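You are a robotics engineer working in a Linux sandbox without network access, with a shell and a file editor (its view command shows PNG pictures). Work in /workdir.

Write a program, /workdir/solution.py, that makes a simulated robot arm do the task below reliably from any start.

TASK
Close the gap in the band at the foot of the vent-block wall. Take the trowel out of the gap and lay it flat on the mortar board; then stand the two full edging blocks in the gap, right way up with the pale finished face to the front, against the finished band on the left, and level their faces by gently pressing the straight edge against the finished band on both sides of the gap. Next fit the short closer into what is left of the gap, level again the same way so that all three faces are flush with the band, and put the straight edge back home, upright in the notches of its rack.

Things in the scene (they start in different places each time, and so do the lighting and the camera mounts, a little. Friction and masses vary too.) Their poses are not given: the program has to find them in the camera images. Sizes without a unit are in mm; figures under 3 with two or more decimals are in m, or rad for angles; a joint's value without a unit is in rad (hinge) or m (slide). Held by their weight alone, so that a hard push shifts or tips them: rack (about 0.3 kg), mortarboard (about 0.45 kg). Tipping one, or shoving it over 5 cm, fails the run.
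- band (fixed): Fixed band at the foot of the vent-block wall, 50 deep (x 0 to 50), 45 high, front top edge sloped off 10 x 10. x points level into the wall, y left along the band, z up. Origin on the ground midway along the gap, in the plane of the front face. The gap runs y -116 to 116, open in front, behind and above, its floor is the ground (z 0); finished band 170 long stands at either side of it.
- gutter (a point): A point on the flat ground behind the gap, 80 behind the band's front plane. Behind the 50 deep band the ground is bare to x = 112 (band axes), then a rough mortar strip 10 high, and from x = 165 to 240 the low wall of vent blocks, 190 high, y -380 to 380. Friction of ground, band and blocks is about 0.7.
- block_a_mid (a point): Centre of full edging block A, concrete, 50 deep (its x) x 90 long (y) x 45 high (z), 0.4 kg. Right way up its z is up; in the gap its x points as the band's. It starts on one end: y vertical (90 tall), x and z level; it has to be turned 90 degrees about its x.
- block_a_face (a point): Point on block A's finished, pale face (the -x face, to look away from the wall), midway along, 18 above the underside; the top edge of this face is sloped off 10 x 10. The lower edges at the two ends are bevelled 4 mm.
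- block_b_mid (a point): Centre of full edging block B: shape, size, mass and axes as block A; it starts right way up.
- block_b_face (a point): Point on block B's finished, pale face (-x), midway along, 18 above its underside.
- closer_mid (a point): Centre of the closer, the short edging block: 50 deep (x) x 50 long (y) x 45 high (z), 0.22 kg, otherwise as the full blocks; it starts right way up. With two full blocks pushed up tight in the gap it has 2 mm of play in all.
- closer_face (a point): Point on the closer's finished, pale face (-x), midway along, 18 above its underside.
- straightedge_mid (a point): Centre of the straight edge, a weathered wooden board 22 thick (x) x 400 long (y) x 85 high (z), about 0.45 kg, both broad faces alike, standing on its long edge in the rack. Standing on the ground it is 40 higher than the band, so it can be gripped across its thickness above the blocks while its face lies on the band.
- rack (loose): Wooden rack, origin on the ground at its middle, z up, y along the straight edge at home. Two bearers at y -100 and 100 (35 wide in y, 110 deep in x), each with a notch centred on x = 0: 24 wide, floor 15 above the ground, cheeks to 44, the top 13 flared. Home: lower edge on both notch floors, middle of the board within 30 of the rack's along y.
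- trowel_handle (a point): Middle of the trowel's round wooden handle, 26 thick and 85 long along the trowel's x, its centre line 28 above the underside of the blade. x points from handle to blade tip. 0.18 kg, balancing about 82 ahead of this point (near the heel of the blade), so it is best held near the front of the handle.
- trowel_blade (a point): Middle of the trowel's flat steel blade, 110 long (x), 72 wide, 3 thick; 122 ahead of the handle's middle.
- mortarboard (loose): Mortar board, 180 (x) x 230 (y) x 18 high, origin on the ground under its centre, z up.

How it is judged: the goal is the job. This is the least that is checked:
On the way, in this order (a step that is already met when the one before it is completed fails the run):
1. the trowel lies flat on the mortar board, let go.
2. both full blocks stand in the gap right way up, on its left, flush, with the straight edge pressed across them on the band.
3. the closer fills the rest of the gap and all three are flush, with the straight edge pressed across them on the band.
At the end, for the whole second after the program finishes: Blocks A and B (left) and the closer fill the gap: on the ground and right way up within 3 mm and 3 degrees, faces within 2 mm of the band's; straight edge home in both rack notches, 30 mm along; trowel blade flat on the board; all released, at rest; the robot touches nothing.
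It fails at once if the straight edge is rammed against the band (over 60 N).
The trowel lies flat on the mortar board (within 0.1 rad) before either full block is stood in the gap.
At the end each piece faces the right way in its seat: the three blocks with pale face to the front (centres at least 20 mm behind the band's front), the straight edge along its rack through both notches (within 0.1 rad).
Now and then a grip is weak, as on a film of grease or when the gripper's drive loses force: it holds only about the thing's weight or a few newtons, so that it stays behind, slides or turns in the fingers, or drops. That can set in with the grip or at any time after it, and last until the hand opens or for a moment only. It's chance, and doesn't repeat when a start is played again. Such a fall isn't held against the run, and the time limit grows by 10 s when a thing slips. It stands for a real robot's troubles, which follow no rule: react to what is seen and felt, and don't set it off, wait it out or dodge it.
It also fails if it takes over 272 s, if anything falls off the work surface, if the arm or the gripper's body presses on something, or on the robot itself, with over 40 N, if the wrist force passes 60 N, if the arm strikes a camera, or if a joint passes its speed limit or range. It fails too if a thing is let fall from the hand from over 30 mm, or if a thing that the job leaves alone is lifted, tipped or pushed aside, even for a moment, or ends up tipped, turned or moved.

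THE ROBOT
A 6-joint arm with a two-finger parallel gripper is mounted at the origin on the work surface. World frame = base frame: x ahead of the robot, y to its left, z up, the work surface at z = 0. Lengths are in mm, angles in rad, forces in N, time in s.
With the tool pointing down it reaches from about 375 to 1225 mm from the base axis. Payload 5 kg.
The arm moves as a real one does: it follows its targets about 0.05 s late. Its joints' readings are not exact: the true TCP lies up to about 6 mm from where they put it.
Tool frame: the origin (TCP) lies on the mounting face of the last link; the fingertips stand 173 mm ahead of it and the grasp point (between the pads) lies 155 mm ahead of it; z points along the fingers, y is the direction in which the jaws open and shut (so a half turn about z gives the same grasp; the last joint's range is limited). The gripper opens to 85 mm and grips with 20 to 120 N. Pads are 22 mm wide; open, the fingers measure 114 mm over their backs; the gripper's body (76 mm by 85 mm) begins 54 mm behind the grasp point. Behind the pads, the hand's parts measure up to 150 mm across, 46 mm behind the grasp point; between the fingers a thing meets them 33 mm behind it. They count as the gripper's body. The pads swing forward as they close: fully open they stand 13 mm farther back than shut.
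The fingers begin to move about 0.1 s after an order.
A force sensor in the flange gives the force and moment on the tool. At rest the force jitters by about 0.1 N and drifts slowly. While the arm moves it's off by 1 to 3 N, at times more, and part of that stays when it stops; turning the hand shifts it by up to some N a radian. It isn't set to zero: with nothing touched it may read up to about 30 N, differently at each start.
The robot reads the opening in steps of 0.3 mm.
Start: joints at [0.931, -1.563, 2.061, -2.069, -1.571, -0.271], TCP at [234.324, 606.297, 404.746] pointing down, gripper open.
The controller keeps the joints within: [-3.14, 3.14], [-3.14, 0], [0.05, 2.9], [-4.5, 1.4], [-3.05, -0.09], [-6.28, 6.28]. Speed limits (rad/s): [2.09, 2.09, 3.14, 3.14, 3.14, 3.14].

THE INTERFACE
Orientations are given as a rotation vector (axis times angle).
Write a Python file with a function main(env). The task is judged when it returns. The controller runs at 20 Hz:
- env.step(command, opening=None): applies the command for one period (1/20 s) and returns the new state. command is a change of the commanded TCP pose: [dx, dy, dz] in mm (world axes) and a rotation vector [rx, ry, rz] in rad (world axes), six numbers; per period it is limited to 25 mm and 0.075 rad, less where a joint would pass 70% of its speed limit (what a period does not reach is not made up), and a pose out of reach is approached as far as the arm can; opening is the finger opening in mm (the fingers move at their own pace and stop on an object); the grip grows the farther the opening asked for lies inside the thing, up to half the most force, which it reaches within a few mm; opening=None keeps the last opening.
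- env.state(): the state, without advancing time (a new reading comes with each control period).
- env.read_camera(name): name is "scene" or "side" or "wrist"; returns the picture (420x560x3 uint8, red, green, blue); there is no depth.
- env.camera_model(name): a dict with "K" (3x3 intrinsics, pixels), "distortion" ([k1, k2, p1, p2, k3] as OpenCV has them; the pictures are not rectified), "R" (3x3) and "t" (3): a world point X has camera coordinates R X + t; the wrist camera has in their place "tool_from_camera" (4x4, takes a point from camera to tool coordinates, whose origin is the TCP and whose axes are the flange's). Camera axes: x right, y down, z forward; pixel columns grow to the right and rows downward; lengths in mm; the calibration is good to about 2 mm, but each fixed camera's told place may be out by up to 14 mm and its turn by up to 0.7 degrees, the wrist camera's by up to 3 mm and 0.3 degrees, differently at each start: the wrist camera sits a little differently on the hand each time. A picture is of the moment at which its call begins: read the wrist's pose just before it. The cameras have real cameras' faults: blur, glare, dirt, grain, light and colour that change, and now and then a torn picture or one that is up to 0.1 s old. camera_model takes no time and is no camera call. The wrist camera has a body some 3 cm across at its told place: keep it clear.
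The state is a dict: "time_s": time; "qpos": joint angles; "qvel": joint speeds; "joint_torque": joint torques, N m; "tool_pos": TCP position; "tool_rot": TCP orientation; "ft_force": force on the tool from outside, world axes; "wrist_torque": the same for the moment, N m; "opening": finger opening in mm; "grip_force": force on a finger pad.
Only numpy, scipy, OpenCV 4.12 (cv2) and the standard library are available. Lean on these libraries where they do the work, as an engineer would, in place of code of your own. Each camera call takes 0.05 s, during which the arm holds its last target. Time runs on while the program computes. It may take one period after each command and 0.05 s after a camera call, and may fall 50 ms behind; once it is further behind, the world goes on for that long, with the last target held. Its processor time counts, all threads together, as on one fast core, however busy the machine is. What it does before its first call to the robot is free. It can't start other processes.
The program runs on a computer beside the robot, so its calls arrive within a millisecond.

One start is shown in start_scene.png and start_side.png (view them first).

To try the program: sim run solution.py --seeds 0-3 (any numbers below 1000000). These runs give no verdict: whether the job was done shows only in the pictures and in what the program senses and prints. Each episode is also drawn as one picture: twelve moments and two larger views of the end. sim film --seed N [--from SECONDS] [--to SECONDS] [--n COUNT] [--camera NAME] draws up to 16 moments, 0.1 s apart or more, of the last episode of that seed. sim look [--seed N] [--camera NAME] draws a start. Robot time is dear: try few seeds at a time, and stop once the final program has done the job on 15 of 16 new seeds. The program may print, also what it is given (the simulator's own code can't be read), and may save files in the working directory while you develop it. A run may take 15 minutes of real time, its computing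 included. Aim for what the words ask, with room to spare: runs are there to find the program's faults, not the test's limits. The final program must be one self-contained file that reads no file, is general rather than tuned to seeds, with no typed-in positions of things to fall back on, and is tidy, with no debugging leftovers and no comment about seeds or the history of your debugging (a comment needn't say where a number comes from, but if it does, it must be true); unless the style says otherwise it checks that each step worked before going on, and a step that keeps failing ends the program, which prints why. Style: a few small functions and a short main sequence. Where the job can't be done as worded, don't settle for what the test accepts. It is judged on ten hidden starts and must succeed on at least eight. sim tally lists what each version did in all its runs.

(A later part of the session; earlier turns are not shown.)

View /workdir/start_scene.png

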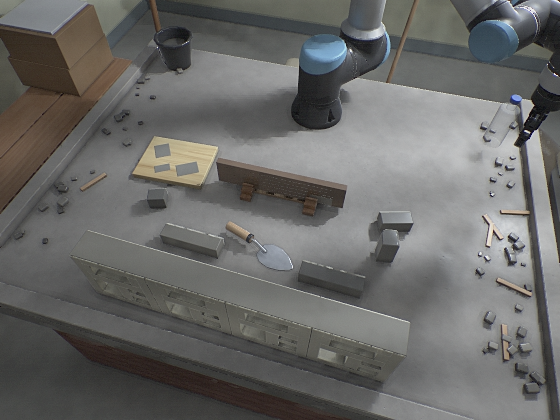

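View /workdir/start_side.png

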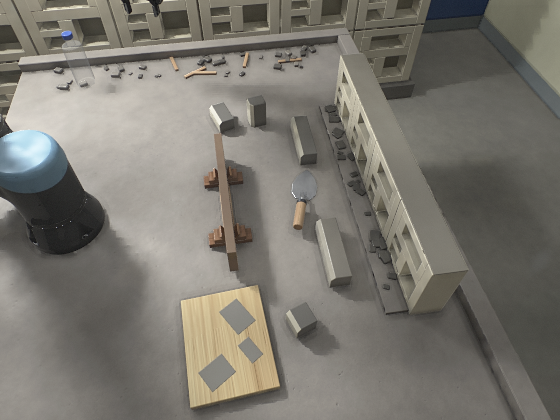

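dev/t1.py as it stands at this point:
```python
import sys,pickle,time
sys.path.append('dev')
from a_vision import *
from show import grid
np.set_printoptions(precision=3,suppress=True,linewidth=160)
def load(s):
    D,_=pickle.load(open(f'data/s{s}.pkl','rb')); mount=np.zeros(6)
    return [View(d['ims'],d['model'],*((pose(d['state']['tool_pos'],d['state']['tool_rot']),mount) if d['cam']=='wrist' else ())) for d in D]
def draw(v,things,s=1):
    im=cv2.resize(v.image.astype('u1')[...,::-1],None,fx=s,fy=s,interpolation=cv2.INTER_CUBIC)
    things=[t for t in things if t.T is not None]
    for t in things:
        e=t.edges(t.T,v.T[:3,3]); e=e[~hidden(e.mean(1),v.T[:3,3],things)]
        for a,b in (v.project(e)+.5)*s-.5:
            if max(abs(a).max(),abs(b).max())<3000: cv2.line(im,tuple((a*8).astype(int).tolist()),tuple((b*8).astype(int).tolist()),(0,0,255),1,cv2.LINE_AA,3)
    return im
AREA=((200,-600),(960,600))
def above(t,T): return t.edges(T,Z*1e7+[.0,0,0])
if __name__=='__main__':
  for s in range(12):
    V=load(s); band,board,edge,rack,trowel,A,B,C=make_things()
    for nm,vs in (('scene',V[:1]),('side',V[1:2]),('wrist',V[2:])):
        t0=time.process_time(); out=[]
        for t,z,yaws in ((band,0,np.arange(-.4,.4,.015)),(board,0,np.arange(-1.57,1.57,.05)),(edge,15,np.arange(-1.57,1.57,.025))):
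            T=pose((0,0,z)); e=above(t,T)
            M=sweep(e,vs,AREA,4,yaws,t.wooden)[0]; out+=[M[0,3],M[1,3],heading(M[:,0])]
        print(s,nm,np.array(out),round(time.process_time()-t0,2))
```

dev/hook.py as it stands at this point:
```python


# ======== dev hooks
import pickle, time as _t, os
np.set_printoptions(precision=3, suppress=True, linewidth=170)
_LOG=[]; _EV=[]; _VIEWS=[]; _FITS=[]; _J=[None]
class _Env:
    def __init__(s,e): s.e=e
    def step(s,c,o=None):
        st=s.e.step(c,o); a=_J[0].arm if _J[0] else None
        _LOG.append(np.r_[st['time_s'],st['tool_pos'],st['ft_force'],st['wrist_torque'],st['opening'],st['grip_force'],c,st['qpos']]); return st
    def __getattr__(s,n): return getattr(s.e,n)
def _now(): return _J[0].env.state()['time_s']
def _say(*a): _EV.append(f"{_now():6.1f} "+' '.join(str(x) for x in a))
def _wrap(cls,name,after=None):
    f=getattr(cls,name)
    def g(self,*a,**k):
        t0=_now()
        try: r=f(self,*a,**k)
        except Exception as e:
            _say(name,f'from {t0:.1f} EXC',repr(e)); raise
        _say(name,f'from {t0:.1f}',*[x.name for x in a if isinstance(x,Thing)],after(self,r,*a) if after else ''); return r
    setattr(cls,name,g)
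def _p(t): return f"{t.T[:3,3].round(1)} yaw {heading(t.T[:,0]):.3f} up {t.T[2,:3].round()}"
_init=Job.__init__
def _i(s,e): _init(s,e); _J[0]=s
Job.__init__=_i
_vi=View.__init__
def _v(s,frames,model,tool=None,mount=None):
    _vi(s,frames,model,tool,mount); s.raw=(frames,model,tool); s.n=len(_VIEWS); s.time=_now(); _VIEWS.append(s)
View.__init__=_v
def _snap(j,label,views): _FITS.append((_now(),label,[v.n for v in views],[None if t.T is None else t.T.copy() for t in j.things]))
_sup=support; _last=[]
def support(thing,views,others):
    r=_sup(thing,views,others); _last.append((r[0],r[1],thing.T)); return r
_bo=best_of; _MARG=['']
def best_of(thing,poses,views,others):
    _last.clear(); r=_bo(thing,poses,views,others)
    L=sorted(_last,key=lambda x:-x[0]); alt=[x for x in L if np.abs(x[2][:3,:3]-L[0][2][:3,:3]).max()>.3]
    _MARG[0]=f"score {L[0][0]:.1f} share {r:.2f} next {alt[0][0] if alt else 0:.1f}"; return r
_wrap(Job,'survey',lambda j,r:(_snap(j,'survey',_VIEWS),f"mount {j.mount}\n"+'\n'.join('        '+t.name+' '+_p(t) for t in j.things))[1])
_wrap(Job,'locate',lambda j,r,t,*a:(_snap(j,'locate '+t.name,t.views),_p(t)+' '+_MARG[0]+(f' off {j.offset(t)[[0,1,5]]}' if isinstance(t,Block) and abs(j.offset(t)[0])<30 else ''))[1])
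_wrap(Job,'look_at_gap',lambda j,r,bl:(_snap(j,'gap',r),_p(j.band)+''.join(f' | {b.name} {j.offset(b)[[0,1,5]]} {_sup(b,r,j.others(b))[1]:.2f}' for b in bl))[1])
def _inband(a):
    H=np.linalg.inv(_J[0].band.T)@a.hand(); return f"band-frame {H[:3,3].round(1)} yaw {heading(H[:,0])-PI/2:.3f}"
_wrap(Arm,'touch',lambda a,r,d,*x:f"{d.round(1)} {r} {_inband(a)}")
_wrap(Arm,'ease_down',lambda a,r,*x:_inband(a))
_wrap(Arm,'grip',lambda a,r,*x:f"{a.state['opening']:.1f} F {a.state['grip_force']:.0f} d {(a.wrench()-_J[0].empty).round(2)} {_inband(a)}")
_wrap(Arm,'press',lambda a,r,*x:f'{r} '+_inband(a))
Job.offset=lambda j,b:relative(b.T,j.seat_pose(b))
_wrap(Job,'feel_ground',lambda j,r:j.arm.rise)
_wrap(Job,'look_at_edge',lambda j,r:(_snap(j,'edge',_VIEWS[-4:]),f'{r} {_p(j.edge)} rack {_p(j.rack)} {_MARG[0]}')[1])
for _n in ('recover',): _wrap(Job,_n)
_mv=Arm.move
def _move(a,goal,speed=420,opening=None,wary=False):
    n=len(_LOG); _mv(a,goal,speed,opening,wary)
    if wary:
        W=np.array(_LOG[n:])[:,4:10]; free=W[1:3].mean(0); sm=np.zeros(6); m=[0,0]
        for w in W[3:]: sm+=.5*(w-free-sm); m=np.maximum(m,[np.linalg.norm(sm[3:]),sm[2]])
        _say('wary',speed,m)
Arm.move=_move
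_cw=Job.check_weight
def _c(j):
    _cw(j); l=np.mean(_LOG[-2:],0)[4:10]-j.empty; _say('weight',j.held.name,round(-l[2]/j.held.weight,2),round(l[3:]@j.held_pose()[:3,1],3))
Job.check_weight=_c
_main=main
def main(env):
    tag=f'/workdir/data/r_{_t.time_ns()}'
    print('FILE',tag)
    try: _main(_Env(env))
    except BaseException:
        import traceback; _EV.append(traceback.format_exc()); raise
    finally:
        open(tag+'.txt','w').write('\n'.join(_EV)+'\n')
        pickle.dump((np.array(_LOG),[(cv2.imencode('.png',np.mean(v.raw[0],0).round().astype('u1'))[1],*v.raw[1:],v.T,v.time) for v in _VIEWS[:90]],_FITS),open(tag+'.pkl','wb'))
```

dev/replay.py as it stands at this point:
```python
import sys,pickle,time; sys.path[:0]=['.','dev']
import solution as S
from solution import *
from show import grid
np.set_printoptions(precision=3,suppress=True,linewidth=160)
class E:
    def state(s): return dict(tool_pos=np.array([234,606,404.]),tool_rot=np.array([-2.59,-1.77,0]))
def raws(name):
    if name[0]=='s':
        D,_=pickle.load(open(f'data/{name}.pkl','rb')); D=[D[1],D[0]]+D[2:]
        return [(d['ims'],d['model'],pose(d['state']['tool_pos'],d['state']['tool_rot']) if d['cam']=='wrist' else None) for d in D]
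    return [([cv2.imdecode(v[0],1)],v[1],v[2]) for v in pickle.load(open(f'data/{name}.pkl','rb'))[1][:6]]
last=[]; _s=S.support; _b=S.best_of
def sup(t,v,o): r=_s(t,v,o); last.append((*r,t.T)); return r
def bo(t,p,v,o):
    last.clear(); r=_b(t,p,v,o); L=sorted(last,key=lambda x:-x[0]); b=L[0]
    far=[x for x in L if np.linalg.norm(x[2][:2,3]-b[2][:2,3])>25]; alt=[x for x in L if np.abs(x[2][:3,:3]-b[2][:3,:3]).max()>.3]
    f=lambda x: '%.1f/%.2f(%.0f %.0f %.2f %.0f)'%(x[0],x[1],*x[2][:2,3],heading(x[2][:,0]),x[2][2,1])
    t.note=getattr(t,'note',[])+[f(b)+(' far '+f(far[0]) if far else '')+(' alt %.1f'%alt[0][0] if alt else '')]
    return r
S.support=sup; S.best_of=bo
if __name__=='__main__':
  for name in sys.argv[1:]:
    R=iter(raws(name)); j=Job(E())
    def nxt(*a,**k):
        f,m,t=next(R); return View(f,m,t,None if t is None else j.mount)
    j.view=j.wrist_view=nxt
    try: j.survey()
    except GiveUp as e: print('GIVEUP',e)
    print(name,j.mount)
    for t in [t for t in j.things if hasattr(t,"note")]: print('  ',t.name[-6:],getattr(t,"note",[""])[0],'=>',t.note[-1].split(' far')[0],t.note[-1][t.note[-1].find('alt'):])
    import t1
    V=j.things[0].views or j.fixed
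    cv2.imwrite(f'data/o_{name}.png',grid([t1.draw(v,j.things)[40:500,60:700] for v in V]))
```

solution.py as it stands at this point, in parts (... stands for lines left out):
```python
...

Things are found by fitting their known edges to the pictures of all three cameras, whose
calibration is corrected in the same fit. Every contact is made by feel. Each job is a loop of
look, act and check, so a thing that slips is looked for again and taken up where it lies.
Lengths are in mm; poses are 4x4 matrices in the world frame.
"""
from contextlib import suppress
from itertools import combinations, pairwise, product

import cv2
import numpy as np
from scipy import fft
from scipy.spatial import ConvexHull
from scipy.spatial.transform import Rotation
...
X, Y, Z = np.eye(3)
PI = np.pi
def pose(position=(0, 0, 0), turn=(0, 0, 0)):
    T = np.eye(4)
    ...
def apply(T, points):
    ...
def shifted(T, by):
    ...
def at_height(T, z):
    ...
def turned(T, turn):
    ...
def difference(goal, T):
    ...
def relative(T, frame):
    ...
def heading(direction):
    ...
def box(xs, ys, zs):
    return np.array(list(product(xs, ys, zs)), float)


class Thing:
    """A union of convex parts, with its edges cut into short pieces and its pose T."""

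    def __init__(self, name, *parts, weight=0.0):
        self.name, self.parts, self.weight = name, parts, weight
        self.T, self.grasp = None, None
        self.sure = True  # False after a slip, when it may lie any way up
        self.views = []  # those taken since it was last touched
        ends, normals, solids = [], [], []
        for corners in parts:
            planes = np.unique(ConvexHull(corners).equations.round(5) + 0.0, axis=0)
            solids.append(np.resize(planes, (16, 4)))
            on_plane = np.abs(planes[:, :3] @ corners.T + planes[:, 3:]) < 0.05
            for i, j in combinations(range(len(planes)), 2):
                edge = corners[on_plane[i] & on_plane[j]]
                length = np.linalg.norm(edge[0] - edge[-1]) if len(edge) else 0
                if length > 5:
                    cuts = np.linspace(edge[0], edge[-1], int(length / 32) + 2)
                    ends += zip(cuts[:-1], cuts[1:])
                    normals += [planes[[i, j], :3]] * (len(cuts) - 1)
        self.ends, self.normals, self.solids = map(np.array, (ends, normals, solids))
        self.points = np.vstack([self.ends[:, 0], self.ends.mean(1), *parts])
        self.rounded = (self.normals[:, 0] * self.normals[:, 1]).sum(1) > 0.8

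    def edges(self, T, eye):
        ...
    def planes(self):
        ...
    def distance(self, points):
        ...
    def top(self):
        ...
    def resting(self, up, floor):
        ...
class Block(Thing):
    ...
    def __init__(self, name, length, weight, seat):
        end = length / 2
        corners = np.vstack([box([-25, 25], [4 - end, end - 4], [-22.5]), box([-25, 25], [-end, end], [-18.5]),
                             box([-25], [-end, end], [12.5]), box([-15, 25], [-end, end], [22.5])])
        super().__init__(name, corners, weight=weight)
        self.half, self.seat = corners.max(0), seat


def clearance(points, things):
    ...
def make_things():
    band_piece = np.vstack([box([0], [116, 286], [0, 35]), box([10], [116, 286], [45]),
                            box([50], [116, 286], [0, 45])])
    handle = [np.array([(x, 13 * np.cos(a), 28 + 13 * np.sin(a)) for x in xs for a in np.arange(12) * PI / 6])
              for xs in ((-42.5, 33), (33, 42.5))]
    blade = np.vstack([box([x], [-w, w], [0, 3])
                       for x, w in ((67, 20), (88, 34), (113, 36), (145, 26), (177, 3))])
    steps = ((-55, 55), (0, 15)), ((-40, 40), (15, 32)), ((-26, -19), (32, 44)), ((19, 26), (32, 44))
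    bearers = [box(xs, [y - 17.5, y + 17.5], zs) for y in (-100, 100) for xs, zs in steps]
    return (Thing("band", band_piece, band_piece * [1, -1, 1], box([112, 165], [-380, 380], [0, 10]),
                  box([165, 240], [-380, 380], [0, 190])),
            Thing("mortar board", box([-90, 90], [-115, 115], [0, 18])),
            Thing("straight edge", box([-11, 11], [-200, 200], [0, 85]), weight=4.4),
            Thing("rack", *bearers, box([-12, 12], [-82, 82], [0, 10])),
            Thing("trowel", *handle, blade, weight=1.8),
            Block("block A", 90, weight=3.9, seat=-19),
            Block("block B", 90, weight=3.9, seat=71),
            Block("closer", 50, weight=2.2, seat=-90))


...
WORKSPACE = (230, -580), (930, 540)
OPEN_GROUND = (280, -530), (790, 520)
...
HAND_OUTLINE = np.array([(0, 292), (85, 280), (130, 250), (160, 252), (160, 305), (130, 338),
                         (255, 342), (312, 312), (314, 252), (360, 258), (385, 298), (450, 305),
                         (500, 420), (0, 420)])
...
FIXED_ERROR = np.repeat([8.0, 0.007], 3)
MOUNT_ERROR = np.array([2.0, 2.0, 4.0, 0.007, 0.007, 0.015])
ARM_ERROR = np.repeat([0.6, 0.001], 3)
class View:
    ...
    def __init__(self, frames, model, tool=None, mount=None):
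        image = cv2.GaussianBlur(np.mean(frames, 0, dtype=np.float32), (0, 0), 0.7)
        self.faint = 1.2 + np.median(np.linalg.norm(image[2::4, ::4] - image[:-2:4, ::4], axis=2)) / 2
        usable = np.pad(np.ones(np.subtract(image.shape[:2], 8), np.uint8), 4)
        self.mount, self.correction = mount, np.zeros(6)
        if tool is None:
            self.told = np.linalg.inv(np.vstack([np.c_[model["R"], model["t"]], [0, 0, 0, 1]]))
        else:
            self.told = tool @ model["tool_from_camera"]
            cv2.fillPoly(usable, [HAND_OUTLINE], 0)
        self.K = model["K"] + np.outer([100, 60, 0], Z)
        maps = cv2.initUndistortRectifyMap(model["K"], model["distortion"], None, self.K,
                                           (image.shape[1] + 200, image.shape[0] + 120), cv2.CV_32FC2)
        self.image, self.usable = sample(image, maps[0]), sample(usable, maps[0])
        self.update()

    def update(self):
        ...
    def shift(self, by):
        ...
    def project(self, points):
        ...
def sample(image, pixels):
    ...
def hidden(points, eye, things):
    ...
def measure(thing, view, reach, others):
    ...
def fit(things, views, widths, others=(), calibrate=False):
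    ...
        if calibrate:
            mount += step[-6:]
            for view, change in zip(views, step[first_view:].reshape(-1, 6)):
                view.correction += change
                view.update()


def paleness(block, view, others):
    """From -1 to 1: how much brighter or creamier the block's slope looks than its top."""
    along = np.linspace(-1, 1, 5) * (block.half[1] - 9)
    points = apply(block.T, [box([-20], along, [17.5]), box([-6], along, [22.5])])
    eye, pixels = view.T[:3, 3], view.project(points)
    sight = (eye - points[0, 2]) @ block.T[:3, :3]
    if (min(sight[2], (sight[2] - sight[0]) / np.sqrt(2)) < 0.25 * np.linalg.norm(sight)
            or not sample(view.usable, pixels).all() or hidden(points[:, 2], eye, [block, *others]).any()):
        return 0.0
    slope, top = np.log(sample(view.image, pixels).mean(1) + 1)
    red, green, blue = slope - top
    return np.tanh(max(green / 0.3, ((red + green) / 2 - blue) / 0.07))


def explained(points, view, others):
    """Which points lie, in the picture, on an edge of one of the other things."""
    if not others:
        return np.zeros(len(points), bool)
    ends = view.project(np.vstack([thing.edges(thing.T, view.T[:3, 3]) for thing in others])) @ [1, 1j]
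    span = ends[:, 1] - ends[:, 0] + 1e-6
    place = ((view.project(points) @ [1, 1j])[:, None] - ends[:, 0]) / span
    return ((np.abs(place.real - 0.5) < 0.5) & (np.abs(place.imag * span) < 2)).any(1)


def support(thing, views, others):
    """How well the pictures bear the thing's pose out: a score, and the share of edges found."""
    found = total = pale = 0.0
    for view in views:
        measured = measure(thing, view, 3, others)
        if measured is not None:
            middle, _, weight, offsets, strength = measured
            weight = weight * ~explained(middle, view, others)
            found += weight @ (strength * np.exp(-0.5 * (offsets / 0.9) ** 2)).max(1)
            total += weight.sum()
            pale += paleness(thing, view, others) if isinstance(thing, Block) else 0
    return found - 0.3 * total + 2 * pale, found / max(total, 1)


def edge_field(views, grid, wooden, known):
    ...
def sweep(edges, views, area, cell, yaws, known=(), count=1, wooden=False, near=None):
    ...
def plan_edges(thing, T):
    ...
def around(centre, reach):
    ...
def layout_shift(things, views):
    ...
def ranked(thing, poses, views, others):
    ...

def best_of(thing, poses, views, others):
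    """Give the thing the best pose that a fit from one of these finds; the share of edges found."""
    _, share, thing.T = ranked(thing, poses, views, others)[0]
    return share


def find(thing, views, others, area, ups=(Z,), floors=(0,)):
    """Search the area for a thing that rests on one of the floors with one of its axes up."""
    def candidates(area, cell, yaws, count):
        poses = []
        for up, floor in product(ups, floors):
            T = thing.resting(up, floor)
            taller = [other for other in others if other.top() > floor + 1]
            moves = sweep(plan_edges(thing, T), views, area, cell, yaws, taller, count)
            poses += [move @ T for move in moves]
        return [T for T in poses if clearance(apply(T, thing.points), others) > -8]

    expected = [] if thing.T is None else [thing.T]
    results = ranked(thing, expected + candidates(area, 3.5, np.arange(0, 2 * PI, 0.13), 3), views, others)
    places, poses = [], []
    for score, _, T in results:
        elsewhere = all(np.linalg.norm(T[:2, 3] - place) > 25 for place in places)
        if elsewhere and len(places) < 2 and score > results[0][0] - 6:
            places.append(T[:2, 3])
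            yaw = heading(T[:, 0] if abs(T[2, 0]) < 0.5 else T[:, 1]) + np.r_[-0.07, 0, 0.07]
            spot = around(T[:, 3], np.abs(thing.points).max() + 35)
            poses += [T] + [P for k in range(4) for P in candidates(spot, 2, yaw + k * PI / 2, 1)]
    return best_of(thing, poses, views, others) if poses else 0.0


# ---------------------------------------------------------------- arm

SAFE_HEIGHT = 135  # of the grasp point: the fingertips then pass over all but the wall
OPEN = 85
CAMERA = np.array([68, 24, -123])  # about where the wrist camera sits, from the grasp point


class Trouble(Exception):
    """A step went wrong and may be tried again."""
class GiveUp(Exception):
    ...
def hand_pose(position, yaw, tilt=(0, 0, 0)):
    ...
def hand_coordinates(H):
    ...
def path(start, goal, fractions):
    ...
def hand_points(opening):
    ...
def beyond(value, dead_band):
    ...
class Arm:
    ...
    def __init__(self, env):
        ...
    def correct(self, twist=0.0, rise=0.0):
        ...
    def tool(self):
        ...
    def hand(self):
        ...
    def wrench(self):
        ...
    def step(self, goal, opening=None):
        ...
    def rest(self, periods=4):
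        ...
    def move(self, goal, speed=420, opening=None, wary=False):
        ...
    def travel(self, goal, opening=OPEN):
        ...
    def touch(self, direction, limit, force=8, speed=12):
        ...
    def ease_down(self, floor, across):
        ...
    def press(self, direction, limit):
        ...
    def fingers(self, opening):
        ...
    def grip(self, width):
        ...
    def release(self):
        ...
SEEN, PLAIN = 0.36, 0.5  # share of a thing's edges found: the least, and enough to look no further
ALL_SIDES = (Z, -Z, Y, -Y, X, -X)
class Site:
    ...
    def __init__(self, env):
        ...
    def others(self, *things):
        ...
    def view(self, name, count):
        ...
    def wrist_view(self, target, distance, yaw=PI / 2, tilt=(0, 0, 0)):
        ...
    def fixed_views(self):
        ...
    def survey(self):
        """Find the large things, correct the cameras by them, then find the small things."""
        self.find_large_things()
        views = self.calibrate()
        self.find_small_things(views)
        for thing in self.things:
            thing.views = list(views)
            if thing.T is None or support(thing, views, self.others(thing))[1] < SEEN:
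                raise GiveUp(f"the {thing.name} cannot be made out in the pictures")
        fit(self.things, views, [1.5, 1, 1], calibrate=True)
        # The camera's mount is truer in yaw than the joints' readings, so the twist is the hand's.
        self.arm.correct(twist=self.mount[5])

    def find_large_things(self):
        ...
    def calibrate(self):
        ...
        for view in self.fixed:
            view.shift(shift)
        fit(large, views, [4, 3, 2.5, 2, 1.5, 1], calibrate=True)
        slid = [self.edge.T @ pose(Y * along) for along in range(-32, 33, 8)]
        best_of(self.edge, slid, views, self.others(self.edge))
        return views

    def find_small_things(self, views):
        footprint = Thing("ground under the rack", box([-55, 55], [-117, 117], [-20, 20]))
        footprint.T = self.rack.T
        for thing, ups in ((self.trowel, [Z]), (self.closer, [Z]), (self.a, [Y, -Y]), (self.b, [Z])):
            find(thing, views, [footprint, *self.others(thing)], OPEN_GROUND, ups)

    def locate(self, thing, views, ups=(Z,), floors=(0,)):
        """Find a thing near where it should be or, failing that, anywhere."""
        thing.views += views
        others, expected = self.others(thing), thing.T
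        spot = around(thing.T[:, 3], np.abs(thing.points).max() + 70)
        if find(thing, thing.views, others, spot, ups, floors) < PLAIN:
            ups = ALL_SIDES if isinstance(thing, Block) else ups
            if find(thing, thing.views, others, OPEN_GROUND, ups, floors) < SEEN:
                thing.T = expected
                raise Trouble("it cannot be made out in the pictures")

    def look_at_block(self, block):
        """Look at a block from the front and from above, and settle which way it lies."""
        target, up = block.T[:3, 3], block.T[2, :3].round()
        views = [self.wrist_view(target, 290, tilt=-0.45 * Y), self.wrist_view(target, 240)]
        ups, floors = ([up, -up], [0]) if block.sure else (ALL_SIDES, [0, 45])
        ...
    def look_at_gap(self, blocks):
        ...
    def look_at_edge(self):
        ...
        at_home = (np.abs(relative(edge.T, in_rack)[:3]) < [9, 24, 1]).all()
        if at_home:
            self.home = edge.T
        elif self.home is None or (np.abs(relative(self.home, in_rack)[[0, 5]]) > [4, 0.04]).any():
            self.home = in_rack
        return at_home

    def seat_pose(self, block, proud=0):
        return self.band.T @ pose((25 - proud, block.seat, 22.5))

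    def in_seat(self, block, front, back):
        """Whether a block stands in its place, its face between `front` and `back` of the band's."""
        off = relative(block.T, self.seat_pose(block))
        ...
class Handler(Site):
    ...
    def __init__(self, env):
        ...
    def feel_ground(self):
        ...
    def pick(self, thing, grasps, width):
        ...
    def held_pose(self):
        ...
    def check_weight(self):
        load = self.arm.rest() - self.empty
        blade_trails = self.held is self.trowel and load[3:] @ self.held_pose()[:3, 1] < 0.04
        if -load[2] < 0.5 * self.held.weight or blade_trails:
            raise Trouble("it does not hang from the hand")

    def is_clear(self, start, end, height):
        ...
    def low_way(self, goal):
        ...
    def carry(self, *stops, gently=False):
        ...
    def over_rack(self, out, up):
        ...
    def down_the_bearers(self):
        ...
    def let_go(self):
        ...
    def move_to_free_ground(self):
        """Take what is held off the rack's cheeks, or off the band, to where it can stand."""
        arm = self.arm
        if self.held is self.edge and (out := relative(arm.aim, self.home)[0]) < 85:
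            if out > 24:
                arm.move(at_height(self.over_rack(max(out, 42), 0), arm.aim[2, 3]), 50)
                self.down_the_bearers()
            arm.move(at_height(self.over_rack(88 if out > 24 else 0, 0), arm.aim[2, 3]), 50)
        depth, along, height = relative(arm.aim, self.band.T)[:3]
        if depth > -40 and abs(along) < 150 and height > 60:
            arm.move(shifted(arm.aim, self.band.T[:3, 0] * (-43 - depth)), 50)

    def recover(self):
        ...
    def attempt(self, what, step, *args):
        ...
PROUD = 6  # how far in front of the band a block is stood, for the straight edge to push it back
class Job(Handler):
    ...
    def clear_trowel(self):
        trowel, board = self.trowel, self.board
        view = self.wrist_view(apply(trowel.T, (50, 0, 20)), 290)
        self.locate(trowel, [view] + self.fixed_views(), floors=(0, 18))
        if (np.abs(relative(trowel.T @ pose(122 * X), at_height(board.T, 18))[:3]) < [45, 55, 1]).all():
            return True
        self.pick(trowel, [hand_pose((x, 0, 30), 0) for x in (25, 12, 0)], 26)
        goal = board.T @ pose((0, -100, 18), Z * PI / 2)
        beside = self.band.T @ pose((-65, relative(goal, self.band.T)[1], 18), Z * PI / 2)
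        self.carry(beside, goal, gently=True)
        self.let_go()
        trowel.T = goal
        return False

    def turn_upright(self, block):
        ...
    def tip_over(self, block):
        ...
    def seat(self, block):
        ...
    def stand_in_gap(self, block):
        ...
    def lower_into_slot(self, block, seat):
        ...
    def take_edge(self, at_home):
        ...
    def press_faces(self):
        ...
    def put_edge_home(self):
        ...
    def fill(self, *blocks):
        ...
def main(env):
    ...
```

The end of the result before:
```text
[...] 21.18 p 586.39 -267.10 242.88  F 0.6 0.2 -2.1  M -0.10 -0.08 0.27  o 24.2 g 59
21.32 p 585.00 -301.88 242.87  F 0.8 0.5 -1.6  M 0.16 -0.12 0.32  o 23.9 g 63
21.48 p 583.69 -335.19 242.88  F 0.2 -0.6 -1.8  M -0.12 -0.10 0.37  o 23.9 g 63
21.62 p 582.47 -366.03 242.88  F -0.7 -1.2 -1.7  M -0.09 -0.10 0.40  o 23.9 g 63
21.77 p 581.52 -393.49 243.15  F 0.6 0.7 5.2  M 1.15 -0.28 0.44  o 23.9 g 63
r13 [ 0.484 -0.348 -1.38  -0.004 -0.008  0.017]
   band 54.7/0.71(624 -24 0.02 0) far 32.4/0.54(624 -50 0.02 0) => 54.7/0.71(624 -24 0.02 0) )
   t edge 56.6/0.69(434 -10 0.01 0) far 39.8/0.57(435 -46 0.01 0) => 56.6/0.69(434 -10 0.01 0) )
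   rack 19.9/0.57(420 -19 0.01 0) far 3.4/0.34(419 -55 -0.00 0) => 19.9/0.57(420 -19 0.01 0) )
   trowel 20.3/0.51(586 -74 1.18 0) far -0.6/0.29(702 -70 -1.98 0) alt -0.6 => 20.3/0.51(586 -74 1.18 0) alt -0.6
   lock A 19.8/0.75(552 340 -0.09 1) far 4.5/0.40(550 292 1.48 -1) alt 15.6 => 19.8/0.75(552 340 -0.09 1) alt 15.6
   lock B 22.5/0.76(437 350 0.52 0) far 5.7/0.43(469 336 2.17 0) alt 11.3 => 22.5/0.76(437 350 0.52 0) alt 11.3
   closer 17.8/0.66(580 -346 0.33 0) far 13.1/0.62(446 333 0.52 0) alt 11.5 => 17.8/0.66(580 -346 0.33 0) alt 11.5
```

```bash
cd /workdir; python3 - <<'E'
s=open('dev/a_vision.py').read()
def rep(a,b,new):
    global s
    i=s.index(a); j=s.index(b,i) if b else len(s); s=s[:i]+new+s[j:]
rep("def find(",None,'''def find(thing, views, others, area, ups=(Z,), floors=(0,)):
    """Search the area for a thing that rests on one of the floors with one of its axes up.

    The most promising places are tried in every quarter turn. Returns the score and the share found.
    """
    def candidates(area, cell, yaws, count):
        poses = []
        for up, floor in product(ups, floors):
            T = thing.resting(up, floor)
            taller = [other for other in others if other.top() > floor + 1]
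            poses += [move @ T for move in sweep(plan_edges(thing, T), views, area, cell, yaws, taller, count)]
        return poses

    expected = [] if thing.T is None else [thing.T]
    rough = ranked(thing, expected + candidates(area, 3.5, np.arange(0, 2 * PI, 0.13), 4), views, others)
    places, poses = [], []
    for score, _, T in rough:
        elsewhere = all(np.linalg.norm(T[:2, 3] - place) > 25 for place in places)
        if elsewhere and len(places) < 2 and score > rough[0][0] - 6:
            places.append(T[:2, 3])
            yaws = heading(T[:, 0] if abs(T[2, 0]) < 0.5 else T[:, 1]) + np.r_[-0.07, 0, 0.07]
            spot = around(T[:, 3], np.abs(thing.points).max() + 35)
            poses += [T] + [P for k in range(4) for P in candidates(spot, 2, yaws + k * PI / 2, 1)]
    for score, share, thing.T in ranked(thing, poses, views, others):
        if clearance(apply(thing.T, thing.points), others) > -8:
            return score, share
    return 0.0, 0.0
''')
rep("def paleness(","def explained",'''def colours(thing, points, view, others):
    """The mean log colour along each row of the thing's points, or None if one is out of sight."""
    points = apply(thing.T, points)
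    pixels = view.project(points)
    if sample(view.usable, pixels).all() and not hidden(points[:, 2], view.T[:3, 3], [thing, *others]).any():
        return np.log(sample(view.image, pixels).mean(1) + 1)
    return None


def paleness(block, view, others):
    """From -1 to 1: how much brighter or creamier the block's slope looks than its top."""
    along = np.linspace(-1, 1, 5) * (block.half[1] - 9)
    seen = colours(block, [box([-20], along, [17.5]), box([-6], along, [22.5])], view, others)
    sight = relative(view.T, block.T)[:3]
    if seen is None or min(sight[2], (sight[2] - sight[0]) / np.sqrt(2)) < 0.25 * np.linalg.norm(sight):
        return 0.0
    red, green, blue = seen[0] - seen[1]
    return np.tanh(max(green / 0.3, ((red + green) / 2 - blue) / 0.07))


def woodiness(trowel, view, others):
    """From -1 to 1: whether the trowel's handle looks like wood; 0 where it is burnt out."""
    seen = colours(trowel, [box(np.linspace(-32, 24, 5), [0], [40])], view, others)
    if seen is None or seen[0, 0] > np.log(240):
        return 0.0
    return np.tanh((seen[0, 0] - seen[0, 2] - view.tint - 0.15) / 0.15)


''')
s=s.replace('''            pale += paleness(thing, view, others) if isinstance(thing, Block) else 0
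    return found - 0.3 * total + 2 * pale, found / max(total, 1)
''','''            found += 2 * thing.colour_cue(thing, view, others) if thing.colour_cue else 0
    return found - 0.3 * total, found / max(total, 4)
''').replace("found = total = pale = 0.0","found = total = 0.0")
s=s.replace("*parts, weight=0.0):\n        self.name, self.parts, self.weight = name, parts, weight","*parts, weight=0.0, colour_cue=None):\n        self.name, self.parts, self.weight, self.colour_cue = name, parts, weight, colour_cue").replace("corners, weight=weight)","corners, weight=weight, colour_cue=paleness)").replace("blade, weight=1.8)","blade, weight=1.8, colour_cue=woodiness)")
s=s.replace("        usable = np.pad(","        self.tint = np.median(np.log((image[:250:8, ::8, 0] + 1) / (image[:250:8, ::8, 2] + 1)))\n        usable = np.pad(")
s=s.replace('''np.vstack([box([-25, 25], [4 - end, end - 4], [-22.5]), box([-25, 25], [-end, end], [-18.5]),
                             box([-25], [-end, end], [12.5]), box([-15, 25], [-end, end], [22.5])])''','''np.vstack([box([-25, 25], [4 - end, end - 4], [-22.5]),
                             box([-25, 25], [-end, end], [-18.5]),
                             box([-25], [-end, end], [12.5]),
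                             box([-15, 25], [-end, end], [22.5])])''')
open('dev/a_vision.py','w').write(s)
s=open('dev/b_robot.py').read()
rep("    def find_small_things","    def locate(",'''    def find_small_things(self, views):
        footprint = Thing("ground under the rack", box([-55, 55], [-117, 117], [-20, 20]))
        footprint.T = self.rack.T

        def search(thing, area=OPEN_GROUND, ups=(Z,)):
            return find(thing, views, [footprint, *self.others(thing)], area, ups)[0]

        search(self.trowel, area=around(self.band.T[:, 3], 200))
        search(self.a, ups=(Y, -Y))
        # Block B and the closer can pass for each other, so each has a turn at choosing first.
        outcomes = []
        for first, second in permutations((self.b, self.closer)):
            first.T = second.T = None
            outcomes.append((search(first) + search(second), self.b.T, self.closer.T))
        _, self.b.T, self.closer.T = max(outcomes, key=lambda outcome: outcome[0])

''')
s=s.replace("spot, ups, floors) < PLAIN","spot, ups, floors)[1] < PLAIN").replace("OPEN_GROUND, ups, floors) < SEEN","OPEN_GROUND, ups, floors)[1] < SEEN").replace("if thing.T is None or support(","if support(")
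s=s.replace('''        depth, along, height = relative(arm.aim, self.band.T)[:3]
''','''        depth, along, height = relative(arm.aim, self.band.T)[:3]
        if self.held is self.trowel and along < -200:
            arm.move(at_height(arm.aim, SAFE_HEIGHT), 100)
            arm.move(at_height(self.on_board() @ self.trowel.grasp, SAFE_HEIGHT), 100, wary=True)
''').replace('"""Take what is held off the rack\'s cheeks, or off the band, to where it can stand."""','"""Take what is held off the rack\'s cheeks, the band or the closer, to where it can rest."""')
s=s.replace("goal = board.T @ pose((0, -100, 18), Z * PI / 2)","goal = self.on_board()").replace('''    def seat_pose(''','''    def on_board(self):
        """The trowel's place on the mortar board."""
        return self.board.T @ pose((0, -100, 18), Z * PI / 2)

    def seat_pose(''')
s=s.replace("self.held_pose()[:3, 1] < 0.04","self.held_pose()[:3, 1] < 0.02")
open('dev/b_robot.py','w').write(s)
s=open('dev/a_vision.py').read().replace("pairwise, product","pairwise, permutations, product"); open('dev/a_vision.py','w').write(s)
s=open('dev/hook.py').read()
a=s.index("_bo=best_of"); b=s.index("_wrap(Job,'survey'")
s=s[:a]+'''_rk=ranked; _MARG=['']
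def ranked(thing,poses,views,others):
    L=_rk(thing,poses,views,others); alt=[x for x in L if np.abs(x[2][:3,:3]-L[0][2][:3,:3]).max()>.3]
    _MARG[0]=f"score {L[0][0]:.1f} share {L[0][1]:.2f} next {alt[0][0] if alt else 0:.1f}"; return L
'''+s[b:]
open('dev/hook.py','w').write(s)
s=open('dev/replay.py').read()
a=s.index("last=[]")
s=s[:a]+'''if __name__=='__main__':
  for name in sys.argv[1:]:
    R=iter(raws(name)); j=Job(E())
    def nxt(*a,**k):
        f,m,t=next(R); return View(f,m,t,None if t is None else j.mount)
    j.view=j.wrist_view=nxt; t0=time.process_time()
    try: j.survey()
    except GiveUp as e: print('GIVEUP',e)
    V=j.things[0].views
    print('%-4s %.1fs'%(name,time.process_time()-t0),'%.3f'%j.mount[5],' '.join('%s %.0f %.0f %.2f%s(%.2f)'%(t.name[-1],*t.T[:2,3],heading(t.T[:,0]),{0:'',1:'+',-1:'-'}[round(t.T[2,1])],support(t,V,j.others(t))[1]) for t in j.things if t not in (j.board,j.rack)),'b%.2f r%.2f'%tuple(support(t,V,j.others(t))[1] for t in (j.board,j.rack)),relative(j.edge.T,j.rack.T)[:2].round())
    import t1
    cv2.imwrite(f'data/o_{name}.png',grid([t1.draw(v,j.things)[40:500,60:700] for v in V]))
'''
open('dev/replay.py','w').write(s)
E
cat dev/a_vision.py dev/b_robot.py > solution.py
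cat solution.py > dev/surveyonly.py; cat >> dev/surveyonly.py <<'E'

import pickle,time
def main(env):
    j=Job(env); raw=[]; vi=View.__init__
    def v(s,f,m,tool=None,mount=None): vi(s,f,m,tool,mount); raw.append((cv2.imencode('.png',np.mean(f,0).round().astype('u1'))[1],m,tool))
    View.__init__=v
    j.find_large_things(); j.calibrate()
    tag=f'/workdir/data/v_{time.time_ns()}.pkl'; pickle.dump((0,raw),open(tag,'wb')); print('FILE',tag)
E
sim run dev/surveyonly.py --seeds 16-39 > log.txt; awk '/^seed [0-9]+:/{s=$2; sub(":","",s)} /FILE/{print "mv "$2" data/v"s".pkl"}' log.txt | sh; grep -c FILE log.txt
cat > dev/all.sh <<'E'
export OMP_NUM_THREADS=1 OPENBLAS_NUM_THREADS=1; ls data | grep -E '^(s[0-9]+|v[0-9]+|r(0|1[2-9]))\.pkl' | sed 's/.pkl//' | xargs -n1 -P4 python3 dev/replay.py | sort -V
E
sh dev/all.sh
```

```text
24
GIVEUP the mortar board cannot be made out in the pictures
GIVEUP the trowel cannot be made out in the pictures
r0   8.4s 0.021 d 640 -9 -0.05(0.69) e 432 -23 -0.05(0.72) l 630 -64 1.63(0.66) A 563 325 0.15+(0.82) B 420 339 0.58(0.77) r 567 -343 -0.13(0.81) b0.82 r0.59 [ 0. -8.]
r12  9.2s 0.016 d 630 31 -0.03(0.62) e 440 -21 0.01(0.63) l 577 -38 1.12(0.58) A 549 341 0.40+(0.81) B 438 371 0.46(0.82) r 553 -366 0.21(0.68) b0.78 r0.53 [ 1. -4.]
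r13  8.0s 0.017 d 633 -22 0.03(0.63) e 434 -10 0.01(0.69) l 586 -74 1.18(0.54) A 552 340 -0.09+(0.84) B 436 350 0.52(0.84) r 580 -346 0.34(0.74) b0.81 r0.49 [-2. 10.]
r14  8.1s 0.017 d 646 -5 0.05(0.64) e 432 -21 -0.05(0.70) l 619 -76 1.54(0.41) A 431 343 -0.06-(0.64) B 562 333 0.47(0.75) r 543 -376 0.29(0.76) b0.78 r0.53 [-0.  6.]
r15  7.9s 0.018 d 642 23 -0.05(0.60) e 432 -3 0.05(0.75) l 605 -56 1.31(0.59) A 440 347 0.49+(0.75) B 567 356 0.11(0.73) r 547 -337 0.23(0.75) b0.82 r0.56 [-1. 10.]
s0   8.1s 0.021 d 641 -7 -0.05(0.70) e 431 -36 -0.05(0.68) l 630 -64 1.62(0.71) A 565 328 0.08+(0.79) B 421 343 0.62(0.64) r 567 -342 -0.10(0.79) b0.82 r0.56 [  0. -23.]
s1   9.1s 0.020 d 637 30 0.06(0.65) e 434 -35 0.01(0.68) l 605 -46 1.48(0.62) A 584 335 0.49+(0.71) B 442 345 -0.26(0.69) r 542 -327 -0.44(0.73) b0.76 r0.57 [1. 7.]
s2   9.8s 0.014 d 631 -8 -0.04(0.62) e 428 -18 -0.03(0.68) l 576 -62 1.04(0.66) A 557 338 0.28+(0.69) B 430 352 0.24(0.90) r 540 -371 0.45(0.78) b0.81 r0.51 [-1.  5.]
s3   9.6s 0.019 d 626 -12 0.01(0.59) e 438 -36 0.01(0.70) l 575 -76 1.20(0.58) A 416 351 -0.17+(0.74) B 570 351 0.35(0.70) r 535 -341 -0.49(0.89) b0.85 r0.48 [-0.  2.]
s4   9.8s 0.021 d 648 5 -0.04(0.60) e 440 -20 0.01(0.70) l 602 -61 1.15(0.56) A 550 327 -0.39+(0.76) B 440 371 0.56(0.78) r 552 -364 0.17(0.85) b0.79 r0.53 [-0.  6.]
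s5   8.2s 0.015 d 645 23 -0.02(0.65) e 424 -2 -0.02(0.80) l 585 -40 1.08(0.53) A 427 324 -0.44+(0.70) B 563 359 0.47(0.66) r 578 -375 -0.63(0.74) b0.68 r0.48 [-1. 11.]
s6   9.4s 0.019 d 638 -4 -0.01(0.58) e 435 -29 0.05(0.66) l 607 -70 1.33(0.66) A 438 315 0.00+(0.77) B 566 350 0.44(0.71) r 541 -353 -0.20(0.83) b0.74 r0.51 [-1. 10.]
s7   8.8s 0.022 d 640 28 -0.03(0.59) e 439 -28 -0.02(0.72) l 626 -20 1.72(0.66) A 417 319 -0.44+(0.76) B 541 348 0.51(0.82) r 566 -350 -0.31(0.83) b0.75 r0.51 [ 1. -1.]
s8   8.8s 0.015 d 632 33 0.04(0.60) e 424 -32 -0.02(0.61) l 606 -44 1.41(0.62) A 536 317 -0.23+(0.76) B 447 339 -0.13(0.78) r 564 -354 -0.33(0.78) b0.82 r0.52 [-0. -5.]
s9   8.7s 0.017 d 646 -9 0.04(0.62) e 423 -21 -0.05(0.69) l 650 -62 1.88(0.64) A 580 342 0.50+(0.77) B 427 365 0.07(0.90) r 580 -370 0.14(0.67) b0.72 r0.50 [-1.  8.]
s10  9.3s 0.019 d 630 -3 0.05(0.62) e 432 -29 0.02(0.60) l 610 -76 1.49(0.57) A 437 333 -0.22+(0.77) B 569 335 0.47(0.73) r 556 -334 0.01(0.75) b0.79 r0.55 [-0. -4.]
s11  8.2s 0.016 d 625 -9 0.01(0.64) e 442 -9 0.00(0.71) l 591 -85 1.27(0.55) A 578 316 0.29+(0.74) B 436 358 -0.42(0.82) r 557 -337 0.31(0.83) b0.75 r0.54 [-1.  5.]
v16  10.9s 0.014 d 648 32 -0.01(0.61) e 422 -10 -0.04(0.72) l 556 -130 0.01(0.25) A 433 318 -0.31+(0.68) B 554 352 0.33(0.71) r 582 -373 0.35(0.67) b0.80 r0.52 [-0.  5.]
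v17  8.5s 0.014 d 646 -17 -0.01(0.62) e 436 -31 0.02(0.72) l 619 -93 1.55(0.59) A 423 328 -0.06+(0.74) B 571 358 -0.36(0.78) r 552 -332 0.60(0.78) b0.79 r0.51 [-1. 11.]
v18  7.9s 0.014 d 635 17 -0.04(0.61) e 432 -32 0.04(0.64) l 617 -48 1.49(0.61) A 414 337 -0.50+(0.75) B 572 337 0.07(0.76) r 565 -349 0.49(0.74) b0.77 r0.47 [-1.  7.]
v19  8.9s 0.014 d 634 29 -0.05(0.63) e 428 -12 -0.00(0.76) l 603 -33 1.45(0.60) A 420 312 -0.01+(0.77) B 567 349 0.56(0.80) r 553 -344 -0.46(0.83) b0.79 r0.57 [-0.  4.]
v20  7.0s 0.018 d 628 19 0.01(0.60) e 435 -23 0.06(0.65) l 594 -35 1.44(0.56) A 550 338 -0.14+(0.69) B 448 340 0.14(0.88) r 549 -368 -0.40(0.81) b0.78 r0.48 [-1. -1.]
v21  8.2s 0.018 d 628 12 -0.05(0.64) e 430 -15 0.02(0.71) l 599 -34 1.52(0.55) A 567 328 -0.16+(0.74) B 421 334 -0.54(0.77) r 543 -358 0.28(0.69) b0.80 r0.56 [0. 3.]
v22  9.9s 0.023 d 634 -13 0.02(0.61) e 423 -27 -0.05(0.63) l 627 -65 1.79(0.58) A 432 318 0.03+(0.79) B 564 346 0.03(0.78) r 574 -347 -0.11(0.86) b0.70 r0.47 [-1. -4.]
v23  8.1s 0.015 d 636 18 0.03(0.67) e 436 -21 -0.04(0.72) l 623 -34 1.79(0.72) A 438 322 0.43+(0.85) B 560 349 0.04(0.83) r 540 -372 -0.05(0.86) b0.81 r0.55 [-1. -3.]
v24  8.4s 0.019 d 629 -4 0.01(0.67) e 433 -29 -0.00(0.70) l 579 -62 1.13(0.60) A 433 326 -1.62-(0.60) B 535 352 -0.47(0.71) r 553 -357 0.15(0.69) b0.78 r0.49 [ -1. -15.]
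v25  9.5s 0.021 d 628 -26 -0.01(0.64) e 424 -29 0.06(0.77) l 608 -110 1.72(0.70) A 559 329 0.06+(0.74) B 431 339 -0.50(0.76) r 548 -357 0.27(0.64) b0.85 r0.47 [-1.  7.]
v26  8.6s 0.015 d 637 -11 0.03(0.59) e 434 -37 -0.01(0.69) l 597 -79 1.23(0.64) A 436 349 0.45+(0.72) B 573 338 -0.30(0.66) r 565 -363 -0.13(0.74) b0.76 r0.55 [-1.  0.]
v27  7.6s 0.018 d 636 -8 -0.05(0.62) e 439 -25 0.02(0.69) l 604 -73 1.26(0.60) A 455 318 0.48+(0.80) B 554 354 -0.04(0.82) r 537 -345 -0.12(0.80) b0.79 r0.53 [-1. -8.]
v28  7.7s 0.018 d 637 30 -0.04(0.60) e 440 -7 -0.05(0.65) l 600 -24 1.18(0.70) A 433 321 -0.00+(0.76) B 573 354 0.26(0.73) r 579 -366 0.32(0.76) b0.87 r0.43 [-0. 10.]
v29  8.8s 0.022 d 625 4 -0.02(0.59) e 423 -27 0.02(0.60) l 583 -79 1.36(0.61) A 561 341 -0.26+(0.68) B 448 346 0.14(0.89) r 545 -363 0.07(0.64) b0.76 r0.48 [-1. 10.]
v30  8.2s 0.019 d 628 32 0.05(0.65) e 425 -6 0.06(0.71) l 602 -28 1.36(0.52) A 553 334 0.06+(0.77) B 438 341 0.56(0.73) r 557 -353 0.10(0.71) b0.80 r0.49 [-1.  9.]
v31  9.3s 0.014 d 648 -21 0.00(0.67) e 443 -38 0.06(0.68) l 607 -101 1.20(0.61) A 449 332 0.10+(0.82) B 563 364 -0.42(0.81) r 569 -342 0.22(0.73) b0.26 r0.53 [-1. -5.]
v32  9.0s 0.014 d 628 9 -0.01(0.61) e 440 -19 0.01(0.72) l 615 -41 1.62(0.51) A 568 339 -0.02+(0.83) B 439 368 -0.51(0.77) r 543 -359 0.07(0.76) b0.85 r0.55 [-1.  9.]
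v33  8.2s 0.014 d 635 8 -0.03(0.58) e 425 -30 -0.05(0.75) l 609 -69 1.48(0.58) A 426 311 -0.17+(0.69) B 572 345 -0.31(0.72) r 546 -336 0.39(0.72) b0.74 r0.51 [-1. -3.]
v34  7.9s 0.017 d 623 26 0.03(0.60) e 432 -19 0.03(0.67) l 621 -33 1.85(0.57) A 425 322 0.10+(0.81) B 549 355 0.43(0.77) r 564 -376 -0.15(0.84) b0.81 r0.53 [-1. -4.]
v35  9.0s 0.021 d 637 -18 -0.02(0.68) e 424 -28 0.05(0.70) l 618 -99 1.50(0.61) A 448 314 -0.01+(0.73) B 570 344 0.07(0.72) r 575 -365 -0.27(0.79) b0.82 r0.54 [-1. -4.]
v36  8.5s 0.020 d 629 -2 -0.01(0.58) e 427 -29 -0.00(0.70) l 627 -73 1.80(0.67) A 447 337 -0.06+(0.81) B 560 342 -0.08(0.73) r 543 -372 0.36(0.73) b0.81 r0.58 [-1. 10.]
v37  10.7s 0.017 d 642 15 0.03(0.65) e 425 -47 0.03(0.73) l 588 -54 1.11(0.65) A 577 315 0.52+(0.84) B 434 359 -0.56(0.73) r 577 -371 0.34(0.78) b0.81 r0.55 [-3. -8.]
v38  10.1s 0.016 d 637 -10 0.02(0.65) e 432 -22 -0.05(0.65) l 620 -97 1.50(0.59) A 430 337 -0.32+(0.75) B 544 351 0.23(0.67) r 552 -361 -0.28(0.79) b0.71 r0.52 [-1.  5.]
v39  9.9s 0.020 d 636 20 0.05(0.65) e 443 -44 0.06(0.66) l 630 -50 1.74(0.55) A 426 320 -0.23+(0.67) B 575 336 -0.19(0.73) r 569 -358 0.28(0.73) b0.81 r0.57 [-0. -4.]
```

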